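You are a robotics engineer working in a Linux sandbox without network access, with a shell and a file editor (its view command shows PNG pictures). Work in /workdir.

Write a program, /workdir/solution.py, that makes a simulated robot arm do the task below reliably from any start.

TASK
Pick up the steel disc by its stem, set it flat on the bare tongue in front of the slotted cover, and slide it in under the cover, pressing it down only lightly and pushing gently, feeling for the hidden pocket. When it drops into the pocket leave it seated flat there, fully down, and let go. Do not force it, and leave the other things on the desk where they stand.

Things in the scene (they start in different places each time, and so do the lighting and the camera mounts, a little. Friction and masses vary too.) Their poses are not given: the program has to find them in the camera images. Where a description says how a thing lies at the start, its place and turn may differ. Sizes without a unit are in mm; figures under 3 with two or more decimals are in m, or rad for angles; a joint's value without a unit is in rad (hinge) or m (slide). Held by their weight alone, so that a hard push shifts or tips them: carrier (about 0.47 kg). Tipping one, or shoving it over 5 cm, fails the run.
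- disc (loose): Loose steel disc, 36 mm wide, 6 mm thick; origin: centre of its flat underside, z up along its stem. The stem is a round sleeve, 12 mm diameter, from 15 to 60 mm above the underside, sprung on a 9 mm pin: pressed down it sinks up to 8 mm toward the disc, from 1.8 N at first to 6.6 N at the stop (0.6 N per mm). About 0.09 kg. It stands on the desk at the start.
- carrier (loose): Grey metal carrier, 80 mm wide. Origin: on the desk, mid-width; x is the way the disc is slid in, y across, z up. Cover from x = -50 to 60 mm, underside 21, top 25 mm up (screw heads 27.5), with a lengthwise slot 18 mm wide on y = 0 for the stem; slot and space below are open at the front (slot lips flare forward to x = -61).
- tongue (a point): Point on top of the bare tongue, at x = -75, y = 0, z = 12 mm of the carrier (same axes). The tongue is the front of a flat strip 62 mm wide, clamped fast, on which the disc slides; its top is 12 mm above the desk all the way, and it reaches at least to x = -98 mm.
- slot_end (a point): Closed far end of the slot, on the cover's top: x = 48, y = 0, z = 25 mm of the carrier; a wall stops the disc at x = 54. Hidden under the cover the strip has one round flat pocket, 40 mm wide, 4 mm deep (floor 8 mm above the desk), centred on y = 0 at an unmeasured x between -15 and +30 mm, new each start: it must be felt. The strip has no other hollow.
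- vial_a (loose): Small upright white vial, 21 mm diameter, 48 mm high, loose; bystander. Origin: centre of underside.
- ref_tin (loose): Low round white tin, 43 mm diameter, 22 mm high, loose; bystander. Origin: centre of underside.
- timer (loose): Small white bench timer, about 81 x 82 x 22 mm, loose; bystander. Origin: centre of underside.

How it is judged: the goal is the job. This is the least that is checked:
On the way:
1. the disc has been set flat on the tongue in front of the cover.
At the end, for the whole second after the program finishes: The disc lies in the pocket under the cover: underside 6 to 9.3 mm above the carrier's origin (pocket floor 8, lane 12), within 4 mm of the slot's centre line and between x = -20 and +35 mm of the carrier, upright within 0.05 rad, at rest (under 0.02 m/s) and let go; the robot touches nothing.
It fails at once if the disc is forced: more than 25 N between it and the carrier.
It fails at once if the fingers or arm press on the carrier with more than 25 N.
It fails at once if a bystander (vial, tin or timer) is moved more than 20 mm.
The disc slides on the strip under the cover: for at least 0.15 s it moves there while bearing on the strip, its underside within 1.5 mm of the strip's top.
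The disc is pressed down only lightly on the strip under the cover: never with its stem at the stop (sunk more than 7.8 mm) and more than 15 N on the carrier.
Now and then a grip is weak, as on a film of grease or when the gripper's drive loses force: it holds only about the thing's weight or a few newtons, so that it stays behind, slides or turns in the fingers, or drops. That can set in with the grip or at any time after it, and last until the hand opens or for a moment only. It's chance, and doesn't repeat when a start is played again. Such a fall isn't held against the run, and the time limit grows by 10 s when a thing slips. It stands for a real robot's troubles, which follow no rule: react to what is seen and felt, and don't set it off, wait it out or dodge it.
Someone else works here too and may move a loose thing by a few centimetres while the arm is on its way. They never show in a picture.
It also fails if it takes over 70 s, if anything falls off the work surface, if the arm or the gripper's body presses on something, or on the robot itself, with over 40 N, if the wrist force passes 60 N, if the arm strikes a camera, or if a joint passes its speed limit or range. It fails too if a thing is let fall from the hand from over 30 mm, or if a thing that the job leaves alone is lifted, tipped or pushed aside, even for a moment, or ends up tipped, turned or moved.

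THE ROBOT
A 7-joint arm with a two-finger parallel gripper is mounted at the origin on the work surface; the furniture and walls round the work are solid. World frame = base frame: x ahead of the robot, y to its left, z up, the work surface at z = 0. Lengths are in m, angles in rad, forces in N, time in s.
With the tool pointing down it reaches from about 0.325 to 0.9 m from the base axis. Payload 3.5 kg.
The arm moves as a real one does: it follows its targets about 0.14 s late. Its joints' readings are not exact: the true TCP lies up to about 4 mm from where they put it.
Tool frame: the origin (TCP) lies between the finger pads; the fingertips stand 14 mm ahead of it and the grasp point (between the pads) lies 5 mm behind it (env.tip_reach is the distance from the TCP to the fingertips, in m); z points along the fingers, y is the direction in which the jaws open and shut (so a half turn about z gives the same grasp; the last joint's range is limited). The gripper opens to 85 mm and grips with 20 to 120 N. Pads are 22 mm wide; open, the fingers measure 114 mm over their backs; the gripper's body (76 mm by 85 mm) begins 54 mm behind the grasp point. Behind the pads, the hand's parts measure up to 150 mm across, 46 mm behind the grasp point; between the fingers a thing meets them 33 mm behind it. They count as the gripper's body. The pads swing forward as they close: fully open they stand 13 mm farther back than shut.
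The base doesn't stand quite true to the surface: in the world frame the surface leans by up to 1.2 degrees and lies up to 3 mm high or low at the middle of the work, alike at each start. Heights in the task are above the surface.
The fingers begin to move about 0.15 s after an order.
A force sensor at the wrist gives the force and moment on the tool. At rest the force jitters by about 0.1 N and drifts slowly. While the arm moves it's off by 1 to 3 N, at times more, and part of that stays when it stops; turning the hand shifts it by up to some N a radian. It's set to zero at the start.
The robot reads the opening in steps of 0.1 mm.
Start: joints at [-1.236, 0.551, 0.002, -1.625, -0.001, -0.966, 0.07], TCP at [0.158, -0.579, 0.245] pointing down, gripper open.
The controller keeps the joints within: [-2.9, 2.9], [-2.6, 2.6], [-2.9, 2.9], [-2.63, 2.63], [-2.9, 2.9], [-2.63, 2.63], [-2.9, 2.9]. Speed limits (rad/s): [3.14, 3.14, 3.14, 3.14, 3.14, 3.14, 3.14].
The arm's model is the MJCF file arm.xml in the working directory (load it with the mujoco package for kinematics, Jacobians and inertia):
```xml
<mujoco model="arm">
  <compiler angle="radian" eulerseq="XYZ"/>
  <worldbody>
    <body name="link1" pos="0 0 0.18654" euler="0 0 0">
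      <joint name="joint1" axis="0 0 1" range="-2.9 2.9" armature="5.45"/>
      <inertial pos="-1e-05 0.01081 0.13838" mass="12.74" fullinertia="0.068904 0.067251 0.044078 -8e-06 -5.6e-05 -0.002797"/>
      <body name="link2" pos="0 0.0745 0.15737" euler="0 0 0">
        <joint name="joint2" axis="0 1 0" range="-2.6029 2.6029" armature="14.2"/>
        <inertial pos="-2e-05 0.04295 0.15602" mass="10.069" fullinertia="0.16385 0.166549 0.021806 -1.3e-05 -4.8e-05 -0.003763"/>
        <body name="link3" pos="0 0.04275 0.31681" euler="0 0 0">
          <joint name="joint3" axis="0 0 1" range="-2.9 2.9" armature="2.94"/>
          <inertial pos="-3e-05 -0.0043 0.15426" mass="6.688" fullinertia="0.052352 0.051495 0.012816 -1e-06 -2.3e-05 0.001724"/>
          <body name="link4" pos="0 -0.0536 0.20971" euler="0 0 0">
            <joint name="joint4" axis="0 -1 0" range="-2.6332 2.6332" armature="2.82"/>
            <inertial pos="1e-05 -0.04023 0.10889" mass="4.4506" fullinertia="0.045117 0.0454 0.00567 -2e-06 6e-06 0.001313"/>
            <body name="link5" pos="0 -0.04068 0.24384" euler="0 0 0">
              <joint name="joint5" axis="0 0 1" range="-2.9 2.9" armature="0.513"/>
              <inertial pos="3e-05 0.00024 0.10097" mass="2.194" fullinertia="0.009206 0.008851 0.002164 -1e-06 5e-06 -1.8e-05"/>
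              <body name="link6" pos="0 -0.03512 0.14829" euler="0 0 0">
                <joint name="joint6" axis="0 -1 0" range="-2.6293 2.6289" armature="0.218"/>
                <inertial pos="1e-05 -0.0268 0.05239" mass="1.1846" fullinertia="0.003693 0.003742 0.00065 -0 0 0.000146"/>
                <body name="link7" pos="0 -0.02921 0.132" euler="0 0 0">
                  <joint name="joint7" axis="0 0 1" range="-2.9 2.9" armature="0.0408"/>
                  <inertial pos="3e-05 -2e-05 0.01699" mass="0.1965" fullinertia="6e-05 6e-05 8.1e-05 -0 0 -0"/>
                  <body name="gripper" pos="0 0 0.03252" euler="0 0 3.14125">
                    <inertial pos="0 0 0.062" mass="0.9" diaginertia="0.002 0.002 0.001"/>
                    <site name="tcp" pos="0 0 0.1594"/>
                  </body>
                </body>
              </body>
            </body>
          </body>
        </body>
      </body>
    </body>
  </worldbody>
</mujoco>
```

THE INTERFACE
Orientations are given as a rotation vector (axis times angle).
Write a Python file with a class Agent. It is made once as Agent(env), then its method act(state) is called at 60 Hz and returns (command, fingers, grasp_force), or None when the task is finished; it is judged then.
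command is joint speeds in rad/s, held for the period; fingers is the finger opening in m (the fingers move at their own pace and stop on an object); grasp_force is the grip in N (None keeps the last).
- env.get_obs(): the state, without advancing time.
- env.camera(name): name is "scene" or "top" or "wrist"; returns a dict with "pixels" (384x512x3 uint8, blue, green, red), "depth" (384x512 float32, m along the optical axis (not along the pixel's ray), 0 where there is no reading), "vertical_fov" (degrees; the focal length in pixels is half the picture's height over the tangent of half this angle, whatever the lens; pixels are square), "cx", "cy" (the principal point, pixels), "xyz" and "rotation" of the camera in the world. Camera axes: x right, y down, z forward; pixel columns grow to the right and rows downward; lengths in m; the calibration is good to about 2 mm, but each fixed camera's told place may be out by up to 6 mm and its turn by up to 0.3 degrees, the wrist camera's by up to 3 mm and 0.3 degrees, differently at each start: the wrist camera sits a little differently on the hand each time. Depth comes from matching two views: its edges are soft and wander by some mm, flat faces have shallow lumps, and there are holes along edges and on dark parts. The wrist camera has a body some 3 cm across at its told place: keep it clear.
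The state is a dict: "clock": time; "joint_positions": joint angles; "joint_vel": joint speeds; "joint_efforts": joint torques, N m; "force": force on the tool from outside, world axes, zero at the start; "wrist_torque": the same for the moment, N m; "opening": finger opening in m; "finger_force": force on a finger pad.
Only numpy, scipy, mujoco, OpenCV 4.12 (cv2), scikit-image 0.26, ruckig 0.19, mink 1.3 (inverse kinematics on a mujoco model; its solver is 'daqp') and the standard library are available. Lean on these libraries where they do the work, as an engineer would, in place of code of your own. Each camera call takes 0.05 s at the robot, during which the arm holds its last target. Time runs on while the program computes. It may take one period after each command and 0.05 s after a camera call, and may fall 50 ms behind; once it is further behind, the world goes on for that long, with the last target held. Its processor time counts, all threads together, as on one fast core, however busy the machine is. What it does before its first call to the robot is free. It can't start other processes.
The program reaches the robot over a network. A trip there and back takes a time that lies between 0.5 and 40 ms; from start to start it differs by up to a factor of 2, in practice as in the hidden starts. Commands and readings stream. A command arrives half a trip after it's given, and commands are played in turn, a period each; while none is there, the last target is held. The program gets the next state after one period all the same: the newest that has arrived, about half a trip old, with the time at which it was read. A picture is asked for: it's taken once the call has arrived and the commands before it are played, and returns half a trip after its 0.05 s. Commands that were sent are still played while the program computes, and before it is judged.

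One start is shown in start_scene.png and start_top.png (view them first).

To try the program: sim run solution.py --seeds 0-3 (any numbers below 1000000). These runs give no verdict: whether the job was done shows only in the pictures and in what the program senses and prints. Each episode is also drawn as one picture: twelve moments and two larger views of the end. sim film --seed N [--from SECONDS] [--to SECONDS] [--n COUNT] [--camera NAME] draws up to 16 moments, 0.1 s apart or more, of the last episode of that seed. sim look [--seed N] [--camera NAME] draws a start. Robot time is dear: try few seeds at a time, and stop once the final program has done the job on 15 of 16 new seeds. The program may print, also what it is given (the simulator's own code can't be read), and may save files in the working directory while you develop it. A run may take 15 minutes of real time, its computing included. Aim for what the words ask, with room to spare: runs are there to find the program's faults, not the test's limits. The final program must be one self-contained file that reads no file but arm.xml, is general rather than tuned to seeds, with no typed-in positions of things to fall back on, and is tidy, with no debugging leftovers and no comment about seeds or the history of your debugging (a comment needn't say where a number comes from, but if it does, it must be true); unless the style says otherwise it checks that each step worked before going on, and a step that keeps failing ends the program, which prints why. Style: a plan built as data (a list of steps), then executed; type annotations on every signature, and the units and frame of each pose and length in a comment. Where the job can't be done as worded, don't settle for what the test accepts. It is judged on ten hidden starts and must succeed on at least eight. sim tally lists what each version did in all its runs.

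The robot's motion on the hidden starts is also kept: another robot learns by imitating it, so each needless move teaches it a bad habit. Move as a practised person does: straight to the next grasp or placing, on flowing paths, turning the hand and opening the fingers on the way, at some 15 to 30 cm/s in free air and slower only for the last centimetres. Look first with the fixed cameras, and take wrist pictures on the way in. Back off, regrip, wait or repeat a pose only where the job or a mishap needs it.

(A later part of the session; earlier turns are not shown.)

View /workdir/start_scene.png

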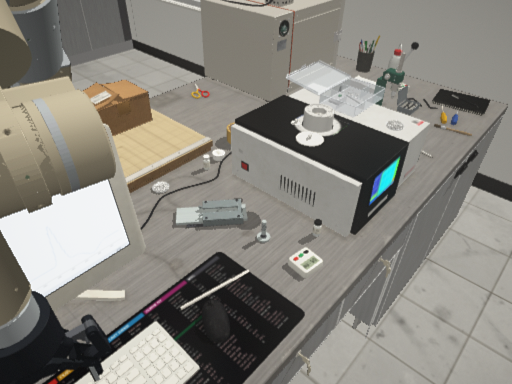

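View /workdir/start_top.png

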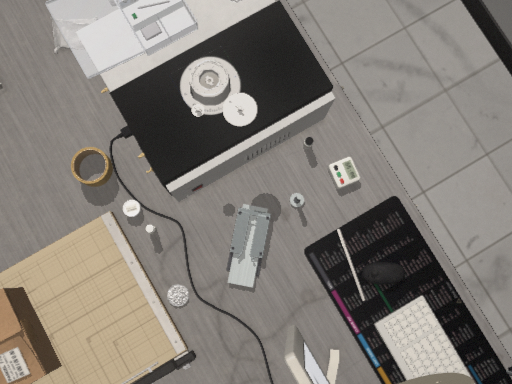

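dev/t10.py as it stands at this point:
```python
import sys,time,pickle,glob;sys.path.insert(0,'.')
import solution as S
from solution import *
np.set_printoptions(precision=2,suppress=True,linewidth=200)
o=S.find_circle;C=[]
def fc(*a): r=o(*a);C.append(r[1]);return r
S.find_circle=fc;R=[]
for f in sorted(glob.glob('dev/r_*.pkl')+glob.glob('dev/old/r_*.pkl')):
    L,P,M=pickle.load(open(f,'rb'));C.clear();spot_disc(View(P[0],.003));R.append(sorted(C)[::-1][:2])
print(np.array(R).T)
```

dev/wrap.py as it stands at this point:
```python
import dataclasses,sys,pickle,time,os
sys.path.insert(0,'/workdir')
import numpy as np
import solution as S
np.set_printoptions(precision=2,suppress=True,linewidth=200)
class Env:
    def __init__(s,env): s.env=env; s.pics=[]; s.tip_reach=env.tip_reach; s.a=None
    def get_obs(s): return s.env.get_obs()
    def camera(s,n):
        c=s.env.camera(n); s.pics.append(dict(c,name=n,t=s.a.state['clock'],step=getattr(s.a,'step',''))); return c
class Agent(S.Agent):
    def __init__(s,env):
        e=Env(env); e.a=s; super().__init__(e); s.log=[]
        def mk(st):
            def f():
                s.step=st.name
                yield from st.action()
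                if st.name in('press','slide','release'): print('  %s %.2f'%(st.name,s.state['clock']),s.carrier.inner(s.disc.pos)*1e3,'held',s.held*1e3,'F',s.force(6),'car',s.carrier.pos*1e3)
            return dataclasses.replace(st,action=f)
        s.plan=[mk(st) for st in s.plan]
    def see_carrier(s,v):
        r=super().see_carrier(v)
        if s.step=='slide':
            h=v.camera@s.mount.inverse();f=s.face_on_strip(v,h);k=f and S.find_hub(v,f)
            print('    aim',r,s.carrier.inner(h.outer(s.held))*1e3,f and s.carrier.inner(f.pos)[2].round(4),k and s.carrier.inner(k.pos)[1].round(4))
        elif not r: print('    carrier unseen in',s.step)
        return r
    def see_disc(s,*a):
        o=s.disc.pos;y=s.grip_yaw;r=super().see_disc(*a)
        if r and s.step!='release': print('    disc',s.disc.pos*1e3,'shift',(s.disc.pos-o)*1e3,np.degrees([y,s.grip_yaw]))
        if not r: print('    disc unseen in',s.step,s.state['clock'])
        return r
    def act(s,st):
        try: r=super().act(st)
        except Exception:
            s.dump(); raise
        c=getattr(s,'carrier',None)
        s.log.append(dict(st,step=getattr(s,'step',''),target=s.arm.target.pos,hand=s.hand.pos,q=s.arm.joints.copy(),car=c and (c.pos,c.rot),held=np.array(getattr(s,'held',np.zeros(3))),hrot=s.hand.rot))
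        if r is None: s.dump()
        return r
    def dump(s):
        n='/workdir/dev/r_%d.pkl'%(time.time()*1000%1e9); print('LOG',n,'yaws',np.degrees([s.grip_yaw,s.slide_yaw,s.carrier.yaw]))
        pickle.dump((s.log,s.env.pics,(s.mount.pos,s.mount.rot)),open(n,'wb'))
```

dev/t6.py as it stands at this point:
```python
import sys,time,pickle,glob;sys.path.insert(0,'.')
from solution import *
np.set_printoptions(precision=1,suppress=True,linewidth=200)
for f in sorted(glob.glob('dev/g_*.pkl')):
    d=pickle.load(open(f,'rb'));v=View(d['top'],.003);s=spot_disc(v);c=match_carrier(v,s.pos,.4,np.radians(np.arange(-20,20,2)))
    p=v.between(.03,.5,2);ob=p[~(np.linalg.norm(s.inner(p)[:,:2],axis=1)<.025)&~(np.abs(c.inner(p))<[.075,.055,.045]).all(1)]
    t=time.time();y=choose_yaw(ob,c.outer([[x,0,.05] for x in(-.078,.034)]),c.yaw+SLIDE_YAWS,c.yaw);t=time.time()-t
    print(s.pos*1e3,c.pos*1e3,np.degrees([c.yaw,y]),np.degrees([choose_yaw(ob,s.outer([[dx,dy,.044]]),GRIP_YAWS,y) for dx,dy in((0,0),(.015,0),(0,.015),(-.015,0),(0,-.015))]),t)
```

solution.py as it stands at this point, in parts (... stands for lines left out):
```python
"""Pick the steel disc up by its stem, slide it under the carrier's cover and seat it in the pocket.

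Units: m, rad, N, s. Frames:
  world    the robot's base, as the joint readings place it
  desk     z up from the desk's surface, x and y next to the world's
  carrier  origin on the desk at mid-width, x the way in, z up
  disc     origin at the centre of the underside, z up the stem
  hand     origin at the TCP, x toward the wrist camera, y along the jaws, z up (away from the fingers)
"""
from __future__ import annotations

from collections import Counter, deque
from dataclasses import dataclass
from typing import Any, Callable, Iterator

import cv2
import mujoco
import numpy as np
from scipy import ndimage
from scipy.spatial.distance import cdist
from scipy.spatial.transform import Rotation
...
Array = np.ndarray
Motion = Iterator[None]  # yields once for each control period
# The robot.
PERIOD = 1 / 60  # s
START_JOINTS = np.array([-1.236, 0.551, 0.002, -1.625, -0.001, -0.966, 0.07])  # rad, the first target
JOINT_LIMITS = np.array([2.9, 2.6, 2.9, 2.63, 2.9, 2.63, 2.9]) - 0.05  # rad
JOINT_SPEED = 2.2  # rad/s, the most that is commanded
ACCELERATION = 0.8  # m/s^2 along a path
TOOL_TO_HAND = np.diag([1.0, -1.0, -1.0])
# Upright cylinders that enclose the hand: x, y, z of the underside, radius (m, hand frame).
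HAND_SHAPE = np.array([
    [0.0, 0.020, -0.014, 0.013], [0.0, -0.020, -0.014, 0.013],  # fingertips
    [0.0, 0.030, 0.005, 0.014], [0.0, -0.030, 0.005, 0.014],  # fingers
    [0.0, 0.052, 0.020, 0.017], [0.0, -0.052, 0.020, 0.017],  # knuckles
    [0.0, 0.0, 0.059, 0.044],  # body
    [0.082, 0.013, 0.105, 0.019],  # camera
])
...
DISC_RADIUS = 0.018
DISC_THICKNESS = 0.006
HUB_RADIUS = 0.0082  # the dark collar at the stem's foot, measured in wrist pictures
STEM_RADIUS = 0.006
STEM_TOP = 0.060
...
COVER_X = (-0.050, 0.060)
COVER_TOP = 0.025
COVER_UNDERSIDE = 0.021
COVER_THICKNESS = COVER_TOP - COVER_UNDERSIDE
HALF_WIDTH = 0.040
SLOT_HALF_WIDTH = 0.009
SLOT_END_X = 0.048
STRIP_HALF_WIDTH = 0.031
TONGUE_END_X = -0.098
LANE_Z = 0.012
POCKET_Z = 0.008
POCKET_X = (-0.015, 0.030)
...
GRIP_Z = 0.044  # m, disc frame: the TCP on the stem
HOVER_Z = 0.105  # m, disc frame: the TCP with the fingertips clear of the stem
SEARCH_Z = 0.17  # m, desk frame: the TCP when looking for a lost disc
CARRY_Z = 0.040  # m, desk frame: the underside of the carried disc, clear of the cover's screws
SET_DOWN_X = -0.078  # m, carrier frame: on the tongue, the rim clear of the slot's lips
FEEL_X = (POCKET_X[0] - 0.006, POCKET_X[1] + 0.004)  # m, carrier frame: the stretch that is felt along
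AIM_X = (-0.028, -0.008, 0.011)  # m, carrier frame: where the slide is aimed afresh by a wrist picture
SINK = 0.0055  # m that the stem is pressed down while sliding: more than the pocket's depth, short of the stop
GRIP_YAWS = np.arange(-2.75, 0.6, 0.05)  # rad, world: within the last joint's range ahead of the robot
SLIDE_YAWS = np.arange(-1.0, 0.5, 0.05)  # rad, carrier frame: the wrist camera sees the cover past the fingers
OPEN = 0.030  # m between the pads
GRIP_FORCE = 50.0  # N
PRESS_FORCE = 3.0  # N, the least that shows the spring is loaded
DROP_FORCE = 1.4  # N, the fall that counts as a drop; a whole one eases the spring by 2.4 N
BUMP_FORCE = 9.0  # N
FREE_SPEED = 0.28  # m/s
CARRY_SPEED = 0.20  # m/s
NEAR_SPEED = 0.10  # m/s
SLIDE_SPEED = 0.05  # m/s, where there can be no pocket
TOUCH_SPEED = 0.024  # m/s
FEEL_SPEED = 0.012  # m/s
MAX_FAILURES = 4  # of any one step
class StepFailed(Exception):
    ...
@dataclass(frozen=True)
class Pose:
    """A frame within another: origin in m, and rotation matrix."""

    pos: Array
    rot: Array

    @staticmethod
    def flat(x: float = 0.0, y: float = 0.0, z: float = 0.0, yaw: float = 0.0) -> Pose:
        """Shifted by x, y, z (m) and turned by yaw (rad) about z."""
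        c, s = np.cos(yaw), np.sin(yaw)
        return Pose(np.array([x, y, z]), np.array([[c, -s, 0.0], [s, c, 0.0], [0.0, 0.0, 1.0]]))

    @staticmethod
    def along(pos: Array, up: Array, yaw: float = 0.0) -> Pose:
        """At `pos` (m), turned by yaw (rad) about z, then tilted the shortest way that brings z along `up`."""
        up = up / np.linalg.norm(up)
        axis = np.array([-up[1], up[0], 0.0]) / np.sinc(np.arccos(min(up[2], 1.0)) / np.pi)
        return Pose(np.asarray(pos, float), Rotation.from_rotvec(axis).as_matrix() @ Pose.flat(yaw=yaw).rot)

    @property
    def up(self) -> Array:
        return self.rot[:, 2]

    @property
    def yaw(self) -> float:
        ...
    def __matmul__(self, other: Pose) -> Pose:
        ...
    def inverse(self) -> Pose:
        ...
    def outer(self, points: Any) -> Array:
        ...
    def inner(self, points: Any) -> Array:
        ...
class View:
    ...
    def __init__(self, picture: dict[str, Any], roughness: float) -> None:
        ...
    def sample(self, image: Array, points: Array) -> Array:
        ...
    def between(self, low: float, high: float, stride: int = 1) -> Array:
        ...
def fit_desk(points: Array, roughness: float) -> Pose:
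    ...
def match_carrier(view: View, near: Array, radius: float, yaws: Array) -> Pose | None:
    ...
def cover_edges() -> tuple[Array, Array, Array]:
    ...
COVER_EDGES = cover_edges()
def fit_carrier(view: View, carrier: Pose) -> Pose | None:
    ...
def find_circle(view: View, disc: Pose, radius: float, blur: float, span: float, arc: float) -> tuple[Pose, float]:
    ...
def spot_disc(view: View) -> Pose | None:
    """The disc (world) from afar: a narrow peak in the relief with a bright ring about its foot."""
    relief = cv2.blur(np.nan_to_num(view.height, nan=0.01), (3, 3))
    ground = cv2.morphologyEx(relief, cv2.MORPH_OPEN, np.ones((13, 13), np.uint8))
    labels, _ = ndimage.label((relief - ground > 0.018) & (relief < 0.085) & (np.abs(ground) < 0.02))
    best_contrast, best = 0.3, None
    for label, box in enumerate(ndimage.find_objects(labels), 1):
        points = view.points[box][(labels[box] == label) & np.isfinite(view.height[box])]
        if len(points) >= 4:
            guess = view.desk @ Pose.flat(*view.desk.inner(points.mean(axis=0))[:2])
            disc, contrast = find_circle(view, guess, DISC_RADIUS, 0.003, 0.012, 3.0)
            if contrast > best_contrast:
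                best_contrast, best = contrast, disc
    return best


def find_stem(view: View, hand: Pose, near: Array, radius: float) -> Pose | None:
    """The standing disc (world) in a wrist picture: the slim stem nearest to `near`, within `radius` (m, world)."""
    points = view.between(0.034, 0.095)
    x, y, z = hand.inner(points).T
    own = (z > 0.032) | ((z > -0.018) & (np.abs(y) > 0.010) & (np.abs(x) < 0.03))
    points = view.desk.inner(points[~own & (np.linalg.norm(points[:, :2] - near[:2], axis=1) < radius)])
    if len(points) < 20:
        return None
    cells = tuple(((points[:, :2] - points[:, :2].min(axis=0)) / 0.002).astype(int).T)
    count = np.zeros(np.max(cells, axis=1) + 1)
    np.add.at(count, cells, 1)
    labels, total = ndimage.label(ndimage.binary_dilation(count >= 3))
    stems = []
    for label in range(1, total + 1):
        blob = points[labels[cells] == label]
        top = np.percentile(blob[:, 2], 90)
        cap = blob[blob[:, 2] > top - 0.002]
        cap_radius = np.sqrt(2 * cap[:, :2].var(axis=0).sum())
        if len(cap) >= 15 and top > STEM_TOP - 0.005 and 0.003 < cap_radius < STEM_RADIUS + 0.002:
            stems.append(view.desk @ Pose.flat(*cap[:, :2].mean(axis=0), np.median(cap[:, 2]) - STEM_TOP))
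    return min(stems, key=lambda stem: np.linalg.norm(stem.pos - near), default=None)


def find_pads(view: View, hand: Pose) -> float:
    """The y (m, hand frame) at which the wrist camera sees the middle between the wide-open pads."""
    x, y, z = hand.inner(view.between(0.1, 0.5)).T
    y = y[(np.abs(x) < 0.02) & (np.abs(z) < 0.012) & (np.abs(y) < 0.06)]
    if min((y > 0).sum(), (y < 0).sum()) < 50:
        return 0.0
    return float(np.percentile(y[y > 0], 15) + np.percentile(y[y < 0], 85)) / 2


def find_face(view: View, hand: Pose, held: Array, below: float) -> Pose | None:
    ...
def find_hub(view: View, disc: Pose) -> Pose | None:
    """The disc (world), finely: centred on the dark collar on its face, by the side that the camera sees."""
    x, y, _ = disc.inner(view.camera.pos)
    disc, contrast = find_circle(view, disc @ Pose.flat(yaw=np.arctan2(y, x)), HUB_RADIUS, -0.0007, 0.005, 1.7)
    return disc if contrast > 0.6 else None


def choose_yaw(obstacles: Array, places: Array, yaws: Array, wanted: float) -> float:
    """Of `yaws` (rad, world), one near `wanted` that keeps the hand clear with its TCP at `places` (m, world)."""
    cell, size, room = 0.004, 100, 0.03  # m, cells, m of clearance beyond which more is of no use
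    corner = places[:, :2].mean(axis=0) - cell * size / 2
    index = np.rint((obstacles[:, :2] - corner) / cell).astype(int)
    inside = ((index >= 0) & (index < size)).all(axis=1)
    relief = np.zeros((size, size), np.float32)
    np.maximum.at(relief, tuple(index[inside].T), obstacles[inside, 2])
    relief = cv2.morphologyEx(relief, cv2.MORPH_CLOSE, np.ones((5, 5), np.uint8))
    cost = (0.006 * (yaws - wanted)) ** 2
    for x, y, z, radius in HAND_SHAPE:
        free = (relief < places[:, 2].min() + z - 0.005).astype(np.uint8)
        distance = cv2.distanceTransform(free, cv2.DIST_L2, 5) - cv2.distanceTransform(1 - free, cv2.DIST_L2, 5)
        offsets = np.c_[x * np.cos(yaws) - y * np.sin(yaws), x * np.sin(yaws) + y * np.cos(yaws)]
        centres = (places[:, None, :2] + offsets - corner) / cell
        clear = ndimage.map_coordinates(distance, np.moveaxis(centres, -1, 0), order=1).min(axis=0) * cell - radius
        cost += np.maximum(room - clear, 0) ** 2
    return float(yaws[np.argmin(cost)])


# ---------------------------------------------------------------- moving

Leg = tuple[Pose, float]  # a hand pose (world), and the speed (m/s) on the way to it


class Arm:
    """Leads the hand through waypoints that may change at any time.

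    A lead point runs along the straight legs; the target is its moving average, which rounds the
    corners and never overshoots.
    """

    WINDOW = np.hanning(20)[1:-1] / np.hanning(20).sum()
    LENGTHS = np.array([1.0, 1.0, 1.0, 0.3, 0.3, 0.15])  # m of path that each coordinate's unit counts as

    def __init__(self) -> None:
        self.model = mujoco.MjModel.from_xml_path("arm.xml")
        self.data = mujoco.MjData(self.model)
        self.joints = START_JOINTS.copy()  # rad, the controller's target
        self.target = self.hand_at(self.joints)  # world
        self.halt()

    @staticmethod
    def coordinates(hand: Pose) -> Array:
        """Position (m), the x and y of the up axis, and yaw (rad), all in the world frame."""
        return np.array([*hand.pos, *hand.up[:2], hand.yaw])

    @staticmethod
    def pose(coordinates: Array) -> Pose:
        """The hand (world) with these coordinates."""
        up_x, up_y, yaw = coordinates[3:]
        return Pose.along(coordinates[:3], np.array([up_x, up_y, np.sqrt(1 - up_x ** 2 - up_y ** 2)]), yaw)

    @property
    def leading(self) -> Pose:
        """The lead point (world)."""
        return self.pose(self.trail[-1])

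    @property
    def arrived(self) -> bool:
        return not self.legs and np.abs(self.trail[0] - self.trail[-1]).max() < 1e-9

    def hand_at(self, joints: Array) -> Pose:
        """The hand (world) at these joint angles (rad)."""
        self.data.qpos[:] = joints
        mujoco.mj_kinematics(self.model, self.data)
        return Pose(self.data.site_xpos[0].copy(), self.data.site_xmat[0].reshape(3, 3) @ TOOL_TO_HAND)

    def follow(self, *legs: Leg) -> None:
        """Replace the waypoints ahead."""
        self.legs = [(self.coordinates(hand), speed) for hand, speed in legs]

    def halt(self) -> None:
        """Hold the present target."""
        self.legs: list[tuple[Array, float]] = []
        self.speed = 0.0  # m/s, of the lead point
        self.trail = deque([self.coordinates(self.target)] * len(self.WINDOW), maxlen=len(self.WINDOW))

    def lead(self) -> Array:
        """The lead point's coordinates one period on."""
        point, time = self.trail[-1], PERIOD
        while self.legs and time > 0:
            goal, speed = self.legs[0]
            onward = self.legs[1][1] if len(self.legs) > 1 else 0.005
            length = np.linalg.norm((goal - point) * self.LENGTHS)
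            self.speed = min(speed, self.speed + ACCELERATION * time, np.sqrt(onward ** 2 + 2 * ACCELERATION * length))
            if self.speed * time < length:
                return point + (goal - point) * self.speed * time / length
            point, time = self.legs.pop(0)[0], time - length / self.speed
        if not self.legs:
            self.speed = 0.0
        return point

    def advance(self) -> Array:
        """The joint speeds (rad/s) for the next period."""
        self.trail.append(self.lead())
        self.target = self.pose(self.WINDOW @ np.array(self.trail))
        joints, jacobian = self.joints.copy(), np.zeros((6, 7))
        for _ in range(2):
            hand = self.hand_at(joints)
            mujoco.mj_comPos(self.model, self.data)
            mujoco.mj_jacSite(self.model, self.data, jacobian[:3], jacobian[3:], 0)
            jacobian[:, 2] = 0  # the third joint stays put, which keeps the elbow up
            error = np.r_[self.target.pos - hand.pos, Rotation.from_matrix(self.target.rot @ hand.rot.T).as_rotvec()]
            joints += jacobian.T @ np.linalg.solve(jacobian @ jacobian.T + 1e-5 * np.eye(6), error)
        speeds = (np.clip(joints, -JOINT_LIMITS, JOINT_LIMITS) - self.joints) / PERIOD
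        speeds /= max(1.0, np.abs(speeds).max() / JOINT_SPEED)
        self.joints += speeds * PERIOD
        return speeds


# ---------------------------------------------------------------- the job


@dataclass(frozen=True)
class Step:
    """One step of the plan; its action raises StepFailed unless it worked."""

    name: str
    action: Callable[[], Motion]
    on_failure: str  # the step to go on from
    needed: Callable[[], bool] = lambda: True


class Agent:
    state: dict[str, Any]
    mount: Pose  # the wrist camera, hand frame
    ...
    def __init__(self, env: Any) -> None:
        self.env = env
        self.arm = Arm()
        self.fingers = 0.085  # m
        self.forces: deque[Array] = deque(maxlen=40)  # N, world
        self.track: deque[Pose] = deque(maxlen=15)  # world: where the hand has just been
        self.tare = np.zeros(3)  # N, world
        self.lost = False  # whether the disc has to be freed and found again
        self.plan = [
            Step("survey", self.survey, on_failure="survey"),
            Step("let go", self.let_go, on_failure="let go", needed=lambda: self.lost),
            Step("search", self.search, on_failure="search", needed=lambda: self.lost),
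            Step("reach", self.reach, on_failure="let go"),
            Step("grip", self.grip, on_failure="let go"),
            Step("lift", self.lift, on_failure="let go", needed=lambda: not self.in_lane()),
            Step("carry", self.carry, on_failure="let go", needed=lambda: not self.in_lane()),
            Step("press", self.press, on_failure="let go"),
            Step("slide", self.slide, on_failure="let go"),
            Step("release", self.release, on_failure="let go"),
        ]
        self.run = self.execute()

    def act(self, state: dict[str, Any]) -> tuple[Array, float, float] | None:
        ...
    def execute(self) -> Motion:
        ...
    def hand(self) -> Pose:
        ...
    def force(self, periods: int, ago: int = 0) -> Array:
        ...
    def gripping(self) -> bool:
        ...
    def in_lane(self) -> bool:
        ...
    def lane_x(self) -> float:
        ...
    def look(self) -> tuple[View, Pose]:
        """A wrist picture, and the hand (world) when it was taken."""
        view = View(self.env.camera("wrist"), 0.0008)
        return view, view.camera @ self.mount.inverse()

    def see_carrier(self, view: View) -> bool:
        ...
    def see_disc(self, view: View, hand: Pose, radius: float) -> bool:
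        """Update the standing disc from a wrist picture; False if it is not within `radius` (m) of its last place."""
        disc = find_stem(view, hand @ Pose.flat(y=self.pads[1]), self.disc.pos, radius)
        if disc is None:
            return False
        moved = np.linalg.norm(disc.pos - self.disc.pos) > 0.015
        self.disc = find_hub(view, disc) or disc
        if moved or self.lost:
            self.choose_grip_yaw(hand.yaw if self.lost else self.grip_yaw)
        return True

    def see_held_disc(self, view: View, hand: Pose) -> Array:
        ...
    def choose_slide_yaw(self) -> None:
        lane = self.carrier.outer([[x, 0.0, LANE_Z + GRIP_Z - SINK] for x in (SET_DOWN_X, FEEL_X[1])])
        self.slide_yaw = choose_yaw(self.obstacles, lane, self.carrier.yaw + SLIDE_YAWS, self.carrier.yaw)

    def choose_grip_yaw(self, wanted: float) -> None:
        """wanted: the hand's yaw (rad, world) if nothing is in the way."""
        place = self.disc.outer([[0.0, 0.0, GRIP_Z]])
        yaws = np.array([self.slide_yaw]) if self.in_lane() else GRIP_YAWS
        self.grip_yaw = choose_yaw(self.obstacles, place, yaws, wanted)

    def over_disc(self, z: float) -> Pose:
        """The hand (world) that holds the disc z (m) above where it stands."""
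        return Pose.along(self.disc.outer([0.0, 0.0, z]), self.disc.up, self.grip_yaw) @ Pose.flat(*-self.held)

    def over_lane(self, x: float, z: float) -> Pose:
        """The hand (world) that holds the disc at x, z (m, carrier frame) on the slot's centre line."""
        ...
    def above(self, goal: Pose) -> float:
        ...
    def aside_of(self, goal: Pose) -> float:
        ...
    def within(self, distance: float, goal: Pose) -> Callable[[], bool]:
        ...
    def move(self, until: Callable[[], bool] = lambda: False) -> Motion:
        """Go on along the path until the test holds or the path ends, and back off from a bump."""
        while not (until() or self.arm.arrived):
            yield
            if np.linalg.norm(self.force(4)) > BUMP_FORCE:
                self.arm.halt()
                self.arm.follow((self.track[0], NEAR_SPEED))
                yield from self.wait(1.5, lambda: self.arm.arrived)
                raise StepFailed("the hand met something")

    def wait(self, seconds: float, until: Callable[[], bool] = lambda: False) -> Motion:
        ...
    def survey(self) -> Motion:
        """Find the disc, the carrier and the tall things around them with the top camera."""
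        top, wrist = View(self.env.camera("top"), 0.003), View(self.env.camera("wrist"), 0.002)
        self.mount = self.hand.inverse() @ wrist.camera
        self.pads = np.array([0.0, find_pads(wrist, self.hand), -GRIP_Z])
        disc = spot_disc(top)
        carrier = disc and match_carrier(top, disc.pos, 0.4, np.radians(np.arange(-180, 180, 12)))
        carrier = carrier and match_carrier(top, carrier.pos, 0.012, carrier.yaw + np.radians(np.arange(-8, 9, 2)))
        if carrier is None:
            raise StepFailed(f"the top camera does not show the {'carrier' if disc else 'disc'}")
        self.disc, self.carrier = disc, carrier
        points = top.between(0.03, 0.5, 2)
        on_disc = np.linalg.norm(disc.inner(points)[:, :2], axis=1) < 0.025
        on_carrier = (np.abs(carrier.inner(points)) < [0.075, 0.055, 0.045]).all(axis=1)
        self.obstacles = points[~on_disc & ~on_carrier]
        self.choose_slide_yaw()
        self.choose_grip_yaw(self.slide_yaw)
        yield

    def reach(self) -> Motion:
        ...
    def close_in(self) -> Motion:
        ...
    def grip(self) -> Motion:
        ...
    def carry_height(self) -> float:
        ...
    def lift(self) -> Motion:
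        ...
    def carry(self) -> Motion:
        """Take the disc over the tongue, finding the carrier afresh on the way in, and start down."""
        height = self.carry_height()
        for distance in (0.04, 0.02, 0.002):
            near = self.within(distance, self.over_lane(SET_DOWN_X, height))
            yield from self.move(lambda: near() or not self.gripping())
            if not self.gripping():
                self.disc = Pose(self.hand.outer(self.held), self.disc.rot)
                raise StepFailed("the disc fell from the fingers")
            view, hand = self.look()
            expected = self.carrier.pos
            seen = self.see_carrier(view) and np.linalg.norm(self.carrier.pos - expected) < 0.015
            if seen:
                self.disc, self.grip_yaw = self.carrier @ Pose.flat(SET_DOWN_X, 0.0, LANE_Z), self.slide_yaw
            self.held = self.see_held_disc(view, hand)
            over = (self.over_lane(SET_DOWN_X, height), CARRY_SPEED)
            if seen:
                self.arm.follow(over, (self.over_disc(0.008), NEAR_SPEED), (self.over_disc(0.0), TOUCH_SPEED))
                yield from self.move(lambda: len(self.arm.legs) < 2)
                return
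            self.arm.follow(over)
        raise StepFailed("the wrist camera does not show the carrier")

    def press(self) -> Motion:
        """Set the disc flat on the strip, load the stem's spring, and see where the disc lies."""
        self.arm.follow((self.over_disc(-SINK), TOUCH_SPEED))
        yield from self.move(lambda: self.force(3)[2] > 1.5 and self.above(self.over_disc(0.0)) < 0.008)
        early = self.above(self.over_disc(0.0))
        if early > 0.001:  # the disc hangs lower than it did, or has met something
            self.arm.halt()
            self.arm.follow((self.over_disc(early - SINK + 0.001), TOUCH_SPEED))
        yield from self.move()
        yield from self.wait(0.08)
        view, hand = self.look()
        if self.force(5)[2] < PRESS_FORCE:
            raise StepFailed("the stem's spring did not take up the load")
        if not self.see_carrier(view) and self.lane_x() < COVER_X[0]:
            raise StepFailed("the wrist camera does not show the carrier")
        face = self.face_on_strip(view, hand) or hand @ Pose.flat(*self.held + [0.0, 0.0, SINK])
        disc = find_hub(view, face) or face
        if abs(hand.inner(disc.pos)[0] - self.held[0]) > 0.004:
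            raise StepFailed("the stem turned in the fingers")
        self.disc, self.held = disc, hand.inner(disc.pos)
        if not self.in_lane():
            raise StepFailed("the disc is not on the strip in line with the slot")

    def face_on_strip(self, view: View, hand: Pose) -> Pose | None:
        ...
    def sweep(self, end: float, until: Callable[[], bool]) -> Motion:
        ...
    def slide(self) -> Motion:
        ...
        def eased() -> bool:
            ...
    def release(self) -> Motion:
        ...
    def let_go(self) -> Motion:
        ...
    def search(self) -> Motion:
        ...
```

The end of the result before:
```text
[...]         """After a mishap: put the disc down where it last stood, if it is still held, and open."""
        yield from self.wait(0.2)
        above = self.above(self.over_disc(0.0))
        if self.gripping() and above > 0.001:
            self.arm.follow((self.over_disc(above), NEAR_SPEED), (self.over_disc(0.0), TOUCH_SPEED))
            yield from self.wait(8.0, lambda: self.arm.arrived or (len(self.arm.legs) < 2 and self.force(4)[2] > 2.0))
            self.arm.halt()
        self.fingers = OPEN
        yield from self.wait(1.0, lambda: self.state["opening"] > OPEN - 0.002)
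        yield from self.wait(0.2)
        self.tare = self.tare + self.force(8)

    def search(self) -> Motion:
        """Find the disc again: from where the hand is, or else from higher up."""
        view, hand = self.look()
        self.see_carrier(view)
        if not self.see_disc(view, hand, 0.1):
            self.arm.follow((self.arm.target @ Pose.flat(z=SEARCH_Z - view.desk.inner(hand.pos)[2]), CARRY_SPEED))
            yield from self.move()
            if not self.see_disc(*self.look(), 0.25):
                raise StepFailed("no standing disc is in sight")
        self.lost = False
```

```bash
cd /workdir; python - <<'E'
s=open('solution.py').read()
def rep(a,b):
    global s
    assert s.count(a)==1,a
    s=s.replace(a,b)
rep("""            disc, contrast = find_circle(view, guess, DISC_RADIUS, 0.003, 0.012, 3.0)
            if contrast > best_contrast:
                best_contrast, best = contrast, disc
""","""            disc, rim = find_circle(view, guess, DISC_RADIUS, 0.003, 0.012, 3.0)
            _, hub = find_circle(view, disc, HUB_RADIUS + 0.001, -0.003, 0.001, 3.0)
            if rim + hub > best_contrast:
                best_contrast, best = rim + hub, disc
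""")
rep("best_contrast, best = 0.3, None","best_contrast, best = 0.6, None")
rep("with a bright ring about its foot","with a dark hub and a bright ring about its foot")
rep("""            near = self.within(distance, self.over_lane(SET_DOWN_X, height))
            yield from self.move(lambda: near() or not self.gripping())
            if not self.gripping():
                self.disc = Pose(self.hand.outer(self.held), self.disc.rot)
                raise StepFailed("the disc fell from the fingers")
""","""            yield from self.move(self.within(distance, self.over_lane(SET_DOWN_X, height)))
""")
rep("""            if np.linalg.norm(self.force(4)) > BUMP_FORCE:""","""            if self.fingers == 0.0 and not self.gripping():
                self.disc = Pose(self.hand.outer(self.held), self.disc.rot)
                raise StepFailed("the disc fell from the fingers")
            if np.linalg.norm(self.force(4)) > BUMP_FORCE:""")
rep("the path ends, and back off from a bump","the path ends; fail if the disc falls or at a bump")
rep("Pose.flat(*self.held + [0.0, 0.0, SINK])","Pose.flat(*(self.held + [0.0, 0.0, SINK]))")
rep("self.fingers = 0.085  # m","self.fingers = 0.085  # m, the opening that is ordered")
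open('solution.py','w').write(s)
E
sed -i 's/R.append(sorted(C)\[::-1\]\[:2\])/R.append(sorted(np.add(C[::2],C[1::2]))[::-1][:2])/' dev/t10.py; python dev/t10.py; awk 'length>120' solution.py
```

```text
[[1.35 1.49 1.62 1.88 1.85 1.78 1.89 1.9  1.83 1.83 1.81 1.93 1.88 1.56 1.85 1.72 1.86 1.69 1.82 1.79 1.76 1.79 1.81 1.83 1.6 ]
 [0.52 0.52 1.09 0.65 0.49 0.7  0.78 0.77 0.7  0.7  1.24 1.1  1.01 1.19 0.47 1.16 0.91 0.53 0.54 0.64 0.85 0.63 0.68 0.46 0.94]]
```

```bash
cd /workdir; sim run solution.py --seeds 100-115 | grep -v "printed:"
```

```text
seed 100: ran (13.37 s, 0.29 s of it while the program computed)
  peaks (forces smoothed over 0.04 s; joint_speed as a share of its limit): {'wrist_N': 4.83, 'joint_speed': 0.15}
    12.0 s: the disc is seated in the pocket.
seed 101: ran (12.79 s, 0.3 s of it while the program computed)
  peaks (forces smoothed over 0.04 s; joint_speed as a share of its limit): {'wrist_N': 4.76, 'joint_speed': 0.17}
    11.4 s: the disc is seated in the pocket.
seed 102: stopped at 3.87 s: the arm or the gripper's body pressed on something with over 40 N (gripper body on calorimeter_c3) (3.87 s, 0.29 s of it while the program computed)
  peaks (forces smoothed over 0.04 s; joint_speed as a share of its limit): {'wrist_N': 40.86, 'joint_speed': 0.32}; upsets: ['disc was moved 26 mm at 2.7 s']
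seed 103: ran (11.34 s, 0.31 s of it while the program computed)
  peaks (forces smoothed over 0.04 s; joint_speed as a share of its limit): {'wrist_N': 4.81, 'joint_speed': 0.17}; upsets: ['disc was moved 18 mm at 2.2 s']
    10.0 s: the disc is seated in the pocket.
seed 104: ran (14.76 s, 0.32 s of it while the program computed)
  peaks (forces smoothed over 0.04 s; joint_speed as a share of its limit): {'wrist_N': 4.97, 'joint_speed': 0.27}
    13.4 s: the disc is seated in the pocket.
seed 105: ran (13.57 s, 0.3 s of it while the program computed)
  peaks (forces smoothed over 0.04 s; joint_speed as a share of its limit): {'wrist_N': 4.66, 'joint_speed': 0.19}; upsets: ['disc was moved 29 mm at 2.5 s']
    12.2 s: the disc is seated in the pocket.
seed 106: ran (13.7 s, 0.33 s of it while the program computed)
  peaks (forces smoothed over 0.04 s; joint_speed as a share of its limit): {'wrist_N': 4.88, 'joint_speed': 0.17}
    12.3 s: the disc is seated in the pocket.
seed 107: ran (13.66 s, 0.34 s of it while the program computed)
  peaks (forces smoothed over 0.04 s; joint_speed as a share of its limit): {'wrist_N': 4.83, 'joint_speed': 0.17}
    12.3 s: the disc is seated in the pocket.
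seed 108: ran (12.38 s, 0.33 s of it while the program computed)
  peaks (forces smoothed over 0.04 s; joint_speed as a share of its limit): {'wrist_N': 4.72, 'joint_speed': 0.16}; upsets: ['disc was moved 27 mm at 2.4 s']
    11.0 s: the disc is seated in the pocket.
seed 109: ran (13.21 s, 0.27 s of it while the program computed)
  peaks (forces smoothed over 0.04 s; joint_speed as a share of its limit): {'wrist_N': 4.92, 'joint_speed': 0.17}
    11.8 s: the disc is seated in the pocket.
seed 110: ran (15.99 s, 0.33 s of it while the program computed)
  peaks (forces smoothed over 0.04 s; joint_speed as a share of its limit): {'wrist_N': 4.79, 'joint_speed': 0.27}
    14.6 s: the disc is seated in the pocket.
seed 111: ran (11.82 s, 0.28 s of it while the program computed)
  peaks (forces smoothed over 0.04 s; joint_speed as a share of its limit): {'wrist_N': 4.53, 'joint_speed': 0.15}
    10.4 s: the disc is seated in the pocket.
seed 112: ran (11.84 s, 0.3 s of it while the program computed)
  peaks (forces smoothed over 0.04 s; joint_speed as a share of its limit): {'wrist_N': 4.89, 'joint_speed': 0.15}
    10.5 s: the disc is seated in the pocket.
seed 113: ran (14.54 s, 0.35 s of it while the program computed)
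  peaks (forces smoothed over 0.04 s; joint_speed as a share of its limit): {'wrist_N': 4.8, 'joint_speed': 0.19}
    13.2 s: the disc is seated in the pocket.
seed 114: ran (11.44 s, 0.37 s of it while the program computed)
  peaks (forces smoothed over 0.04 s; joint_speed as a share of its limit): {'wrist_N': 4.57, 'joint_speed': 0.16}
    10.1 s: the disc is seated in the pocket.
seed 115: ran (11.96 s, 0.29 s of it while the program computed)
  peaks (forces smoothed over 0.04 s; joint_speed as a share of its limit): {'wrist_N': 4.9, 'joint_speed': 0.18}
    10.6 s: the disc is seated in the pocket.
seed 100 drawn, picture: /workdir/pics/film_52_100.png
seed 101 drawn, picture: /workdir/pics/film_52_101.png
seed 102 drawn, picture: /workdir/pics/film_52_102.png
seed 103 drawn, picture: /workdir/pics/film_52_103.png
seed 104 drawn, picture: /workdir/pics/film_52_104.png
seed 105 drawn, picture: /workdir/pics/film_52_105.png
seed 106 drawn, picture: /workdir/pics/film_52_106.png
seed 107 drawn, picture: /workdir/pics/film_52_107.png
seed 108 drawn, picture: /workdir/pics/film_52_108.png
seed 109 drawn, picture: /workdir/pics/film_52_109.png
seed 110 drawn, picture: /workdir/pics/film_52_110.png
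seed 111 drawn, picture: /workdir/pics/film_52_111.png
seed 112 drawn, picture: /workdir/pics/film_52_112.png
seed 113 drawn, picture: /workdir/pics/film_52_113.png
seed 114 drawn, picture: /workdir/pics/film_52_114.png
seed 115 drawn, picture: /workdir/pics/film_52_115.png
16 run
```

```bash
cd /workdir; sim film --seed 102 --from 2.6 --to 3.87 --n 12 --camera wrist
```

View /workdir/pics/film_52_102.png

View /workdir/pics/film_52_110.png

```text
picture: /workdir/pics/part_1_102.png
```

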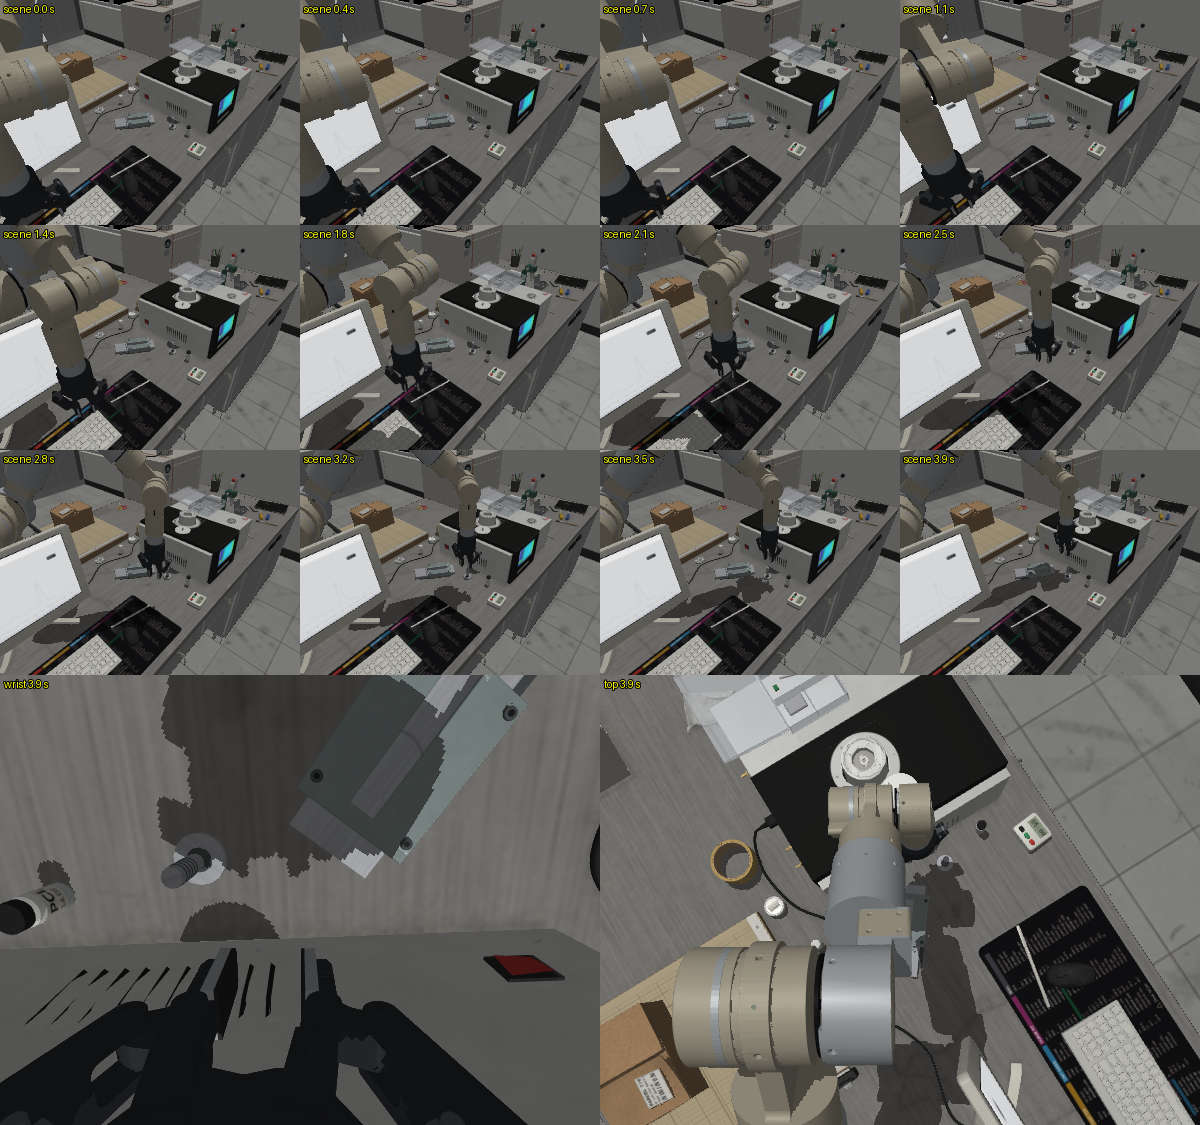

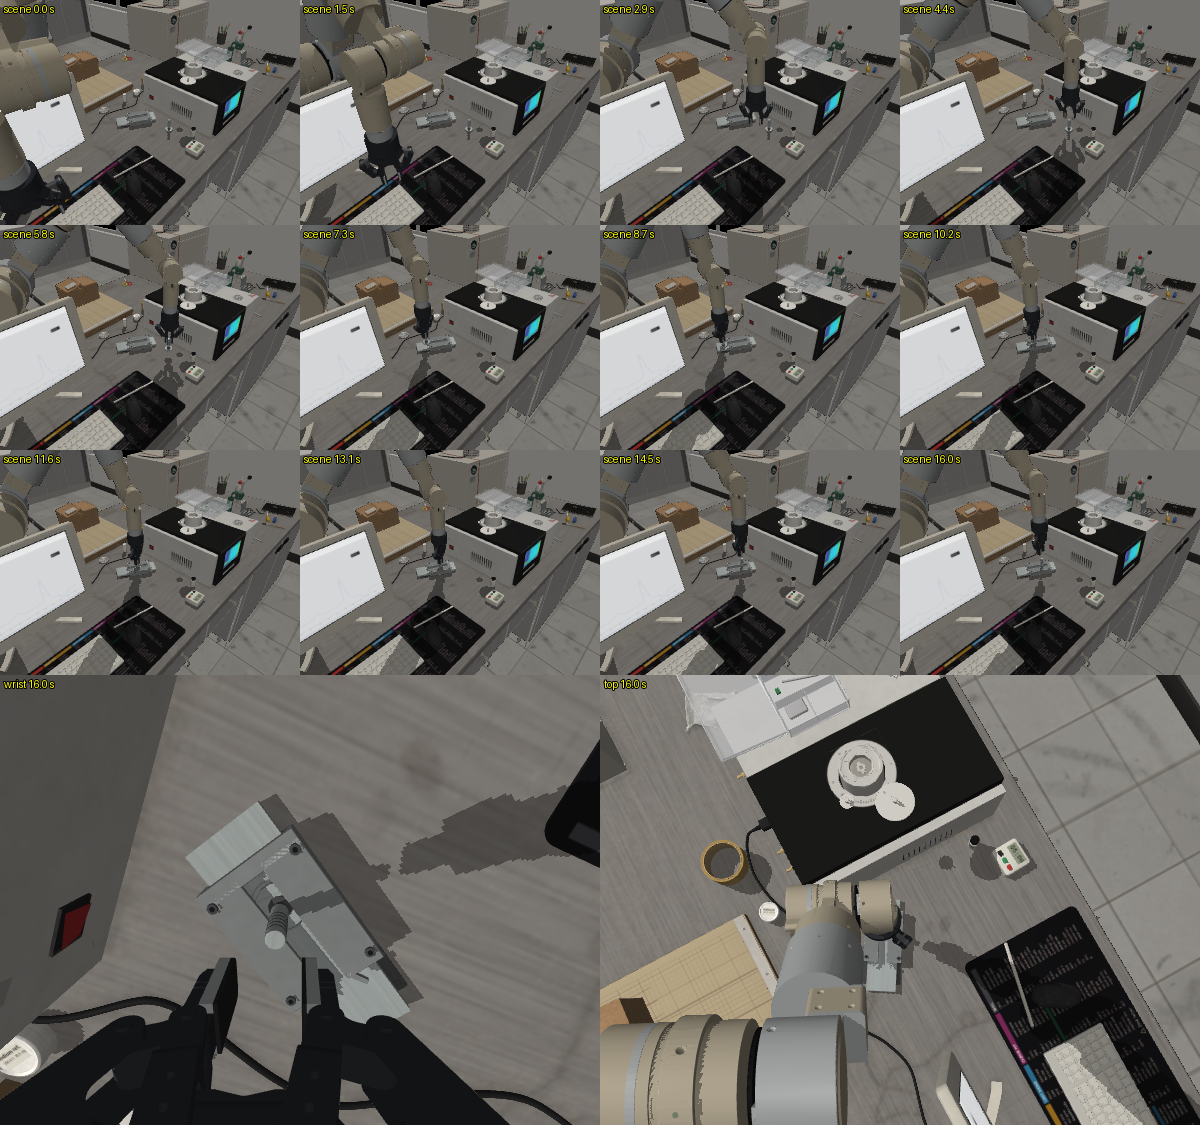

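```bash
cd /workdir; mv dev/r_*.pkl dev/old; cat > dev/w2.py <<'E'
import sys,pickle
sys.path.insert(0,'/workdir/dev')
import wrap
class Agent(wrap.Agent):
    def see_disc(s,v,h,r):
        pickle.dump((s.env.pics[-1],h.pos,h.rot,s.pads,s.disc.pos,r),open('/workdir/dev/sd_%d.pkl'%len(s.env.pics),'wb'))
        return super().see_disc(v,h,r)
    def act(s,st):
        return None if len(s.env.pics)>3 else super().act(st)
E
sim run dev/w2.py --seeds 102 | grep -v drawn; python - <<'E'
import pickle,glob,cv2,numpy as np
cv2.imwrite('dev/b.png',np.hstack([pickle.load(open(f,'rb'))[0]['pixels'] for f in sorted(glob.glob('dev/sd_*.pkl'))]))
E
```

View /workdir/dev/b.png

```text
seed 102: stopped at 3.85 s: the arm or the gripper's body pressed on something with over 40 N (gripper body on calorimeter_c3) (3.85 s, 0.3 s of it while the program computed)
  peaks (forces smoothed over 0.04 s; joint_speed as a share of its limit): {'wrist_N': 32.26, 'joint_speed': 0.7}; upsets: ['disc was moved 26 mm at 2.7 s']
  printed:
        disc [665.84 -50.98   6.05] shift [-12.16  74.04  -2.67] [-148.97 -148.97]
1 run
```

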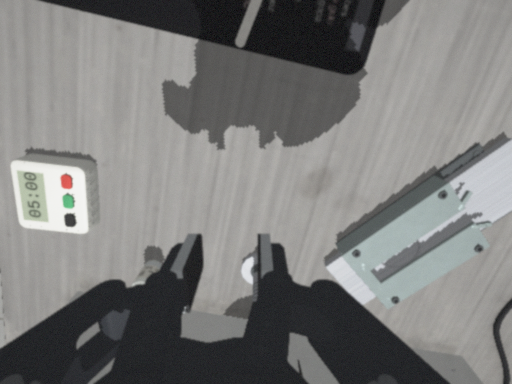

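```bash
cd /workdir; cp solution.py dev/v1.py; python - <<'E'
s=open('solution.py').read()
def rep(a,b):
    global s
    assert s.count(a)==1,a
    s=s.replace(a,b)
def block(a,b,new):
    global s
    i=s.index(a);j=s.index(b,i);s=s[:i]+new+s[j:]
rep("view.between(0.034, 0.095)","view.between(0.034, 0.11)")
rep("((z > -0.018) &","((z > -0.02) &")
rep("near[:2], axis=1) < radius)])","near[:2], axis=1) < radius + 0.03)])")
block("        cap_radius = ","def find_pads",'''        if len(cap) < 15 or not STEM_TOP - 0.005 < top < STEM_TOP + COVER_TOP + 0.006:
            continue
        # A round cap has twice its points' spread as its radius, whichever way it is measured.
        radii = 2 * np.sqrt(np.abs(np.linalg.eigvalsh(np.cov(cap[:, :2].T))))
        stem = view.desk @ Pose.flat(*cap[:, :2].mean(axis=0), np.median(cap[:, 2]) - STEM_TOP)
        if np.all(np.abs(radii - STEM_RADIUS) < 0.0025) and np.linalg.norm((stem.pos - near)[:2]) < radius:
            stems.append(stem)
    return min(stems, key=lambda stem: np.linalg.norm(stem.pos - near), default=None)


''')
block("def choose_yaw(","    cell, size, room",'''def choose_yaw(obstacles: Array, places: Array, yaws: Array, wanted: float, lean: float) -> tuple[float, float]:
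    """Of `yaws` (rad, world), one near `wanted` that keeps the gripper clear with its TCP at `places` (m, world).

    lean (rad) is the gripper's tilt toward its camera. Returns the yaw and its cost (m^2).
    """
''')
rep("    for x, y, z, radius in HAND_SHAPE:\n","    for (x, y, z), radius in zip(Pose.pitched(lean).outer(GRIPPER_SHAPE[:, :3]), GRIPPER_SHAPE[:, 3]):\n")
rep("    return float(yaws[np.argmin(cost)])","    return float(yaws[np.argmin(cost)]), float(cost.min())")
rep("# Upright cylinders that enclose the hand: x, y, z of the underside, radius (m, hand frame).\nHAND_SHAPE","# Upright cylinders that enclose the gripper: x, y, z of the underside, radius (m, hand frame, no lean).\nGRIPPER_SHAPE")
rep('''    @staticmethod
    def along(''','''    @staticmethod
    def pitched(angle: float) -> Pose:
        """Turned by `angle` (rad) about y."""
        return Pose(np.zeros(3), Rotation.from_rotvec([0.0, angle, 0.0]).as_matrix())

    @staticmethod
    def along(''')
rep("""y along the jaws, z up (away from the fingers)
""","""y along the jaws, z up the held stem;
           the gripper stands along z too, unless it leans about y to keep clear of a wall
""")
rep("SLIDE_YAWS =","LEANS = (0.0, 0.17, 0.3)  # rad toward the wrist camera, for a disc that stands close to a wall\nLEAN_COST = 0.0015  # m^2 per rad, weighed against the square of the clearance that is lacking\nSLIDE_YAWS =")
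rep("""        self.target = self.hand_at(self.joints)  # world
""","""        self.lean = 0.0  # rad
        self.upright = Pose.flat()  # the hand frame within the leaning gripper
        self.target = self.hand_at(self.joints)  # world
""")
rep("""        return Pose(self.data.site_xpos[0].copy(), self.data.site_xmat[0].reshape(3, 3) @ TOOL_TO_HAND)
""","""        return Pose(self.data.site_xpos[0].copy(), self.data.site_xmat[0].reshape(3, 3) @ TOOL_TO_HAND) @ self.upright

    def set_lean(self, lean: float) -> None:
        \"\"\"Have the gripper lean by `lean` (rad) at the waypoints ahead.\"\"\"
        turn = Pose.pitched(self.lean - lean)
        self.lean, self.upright, self.target = lean, Pose.pitched(-lean), self.target @ turn
        self.trail.extend([self.coordinates(self.pose(point) @ turn) for point in self.trail])
""")
rep("view.camera @ self.mount.inverse()","view.camera @ self.mount.inverse() @ self.arm.upright")
rep("# the wrist camera, hand frame","# the wrist camera, hand frame with no lean")
block("        self.slide_yaw = choose_yaw","    def over_disc",'''        yaws = self.carrier.yaw + SLIDE_YAWS
        self.slide_yaw, _ = choose_yaw(self.obstacles, lane, yaws, self.carrier.yaw, self.arm.lean)

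    def choose_grip(self, wanted: float) -> None:
        """Choose the yaw and lean of the grip; `wanted` is the yaw (rad, world) if nothing is in the way."""
        if self.in_lane():
            self.grip_yaw = self.slide_yaw
            return
        place = self.disc.outer([[0.0, 0.0, GRIP_Z]])
        options = {lean: choose_yaw(self.obstacles, place, GRIP_YAWS, wanted, lean) for lean in LEANS}
        lean = min(LEANS, key=lambda lean: options[lean][1] + LEAN_COST * lean)
        self.grip_yaw = options[lean][0]
        if lean != self.arm.lean:
            self.arm.set_lean(lean)
            self.choose_slide_yaw()

''')
s=s.replace("self.choose_grip_yaw(","self.choose_grip(")
open('solution.py','w').write(s)
w=open('dev/wrap.py').read()
w=w.replace("h=v.camera@s.mount.inverse();","h=v.camera@s.mount.inverse()@s.arm.upright;").replace("np.degrees([y,s.grip_yaw]))","np.degrees([y,s.grip_yaw,s.arm.lean]))")
open('dev/wrap.py','w').write(w)
E
cat > dev/t11.py <<'E'
import sys,time,pickle,glob;sys.path[:0]=['.','dev']
from solution import *
import v1
np.set_printoptions(precision=1,suppress=True,linewidth=200)
p,hp,hr,pads,d,r=pickle.load(open('dev/sd_3.pkl','rb'));print('false stem:',find_stem(View(p,.0008),Pose(hp,hr),d,r))
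n=b=0;far=0
for f in sorted(glob.glob('dev/old/r_*.pkl')):
    L,P,M=pickle.load(open(f,'rb'));M=Pose(*M)
    for p in P:
        if p['step'] in('reach','search','release'):
            v=View(p,.0008);h=v.camera@M.inverse()@Pose.flat(y=L[-1]['held'][1]);a=v1.find_stem(v,h,h.pos,.14);c=find_stem(v,h,h.pos,.14);n+=1
            if (a is None)!=(c is None) or (a and np.linalg.norm(a.pos-c.pos)>.001): print(f,p['step'],p['t'],a and a.pos*1e3,c and c.pos*1e3)
print(n)
d=pickle.load(open(sorted(glob.glob('dev/g_*.pkl'))[4],'rb'));v=View(d['top'],.003);s=spot_disc(v);p=v.between(.03,.5,2);ob=p[np.linalg.norm(s.inner(p)[:,:2],axis=1)>.025]
for k in range(-30,35,8):
    pl=np.array([[.655+.866*k/1e3,-.135+.5*k/1e3,.044]]);o={l:choose_yaw(ob,pl,GRIP_YAWS,-.5,l) for l in LEANS};l=min(LEANS,key=lambda l:o[l][1]+LEAN_COST*l);print('gap',round(556-pl[0,:2]@[866,500]),l,np.degrees(o[l][0]).round())
E
python dev/t11.py; awk 'length>120' solution.py; sim run dev/wrap.py --seeds 102 | grep -v drawn
```

```text
false stem: None
dev/old/r_214159782.pkl reach 2.9417 [ 666.5 -165.2    0.9] None
dev/old/r_214159782.pkl reach 3.475 [ 699.9 -105.2   34.9] [ 667.9 -164.2    2. ]
dev/old/r_214159782.pkl release 14.4833 [554.1 -36.7  31. ] [541.1 -50.7   6.8]
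dev/old/r_214234619.pkl reach 2.95 [ 599.4 -322.8   26. ] [ 602.8 -341.9    7. ]
87
gap 86 0.0 -100.0
gap 78 0.0 -112.0
gap 70 0.0 -123.0
gap 62 0.0 -135.0
gap 54 0.17 -138.0
gap 46 0.3 -146.0
gap 38 0.3 -149.0
gap 30 0.3 -149.0
gap 22 0.3 -149.0
seed 102: ran (17.57 s, 0.32 s of it while the program computed)
  peaks (forces smoothed over 0.04 s; joint_speed as a share of its limit): {'wrist_N': 4.7, 'joint_speed': 0.32}; upsets: ['disc was moved 26 mm at 2.7 s']
  printed:
        disc unseen in reach 3.0917
        disc unseen in reach 3.6167
        disc [ 649.   -126.65    0.22] shift [-29.    -1.63  -8.51] [-148.97 -148.97    0.  ]
        disc [ 648.91 -126.39    1.06] shift [-0.08  0.26  0.84] [-148.97 -148.97    0.  ]
      press 10.26 [-75.75  -3.22  11.94] held [  0.26   2.1  -39.23] F [0.59 0.02 4.94] car [523.31 -36.43  -1.78]
        aim True [-27.39   0.89  11.84] 0.012 0.0006
        aim True [-7.83  0.39 11.91] 0.012 0.0008
        aim True [11.31  0.16 11.9 ] 0.0117 0.0007
        aim True [15.45  0.2  11.76] 0.0081 0.0013
      slide 15.12 [14.21  0.   11.96] held [  0.26   2.1  -39.23] F [-0.25  0.33  2.5 ] car [523.41 -38.46  -1.84]
      release 16.20 [14.74  0.85  7.76] held [  0.26   2.1  -39.23] F [-0.07 -0.97  0.98] car [523.59 -39.33  -2.02]
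    16.2 s: the disc is seated in the pocket.
    LOG /workdir/dev/r_214860721.pkl yaws [-33.78 -33.78  -6.6 ]
1 run
```

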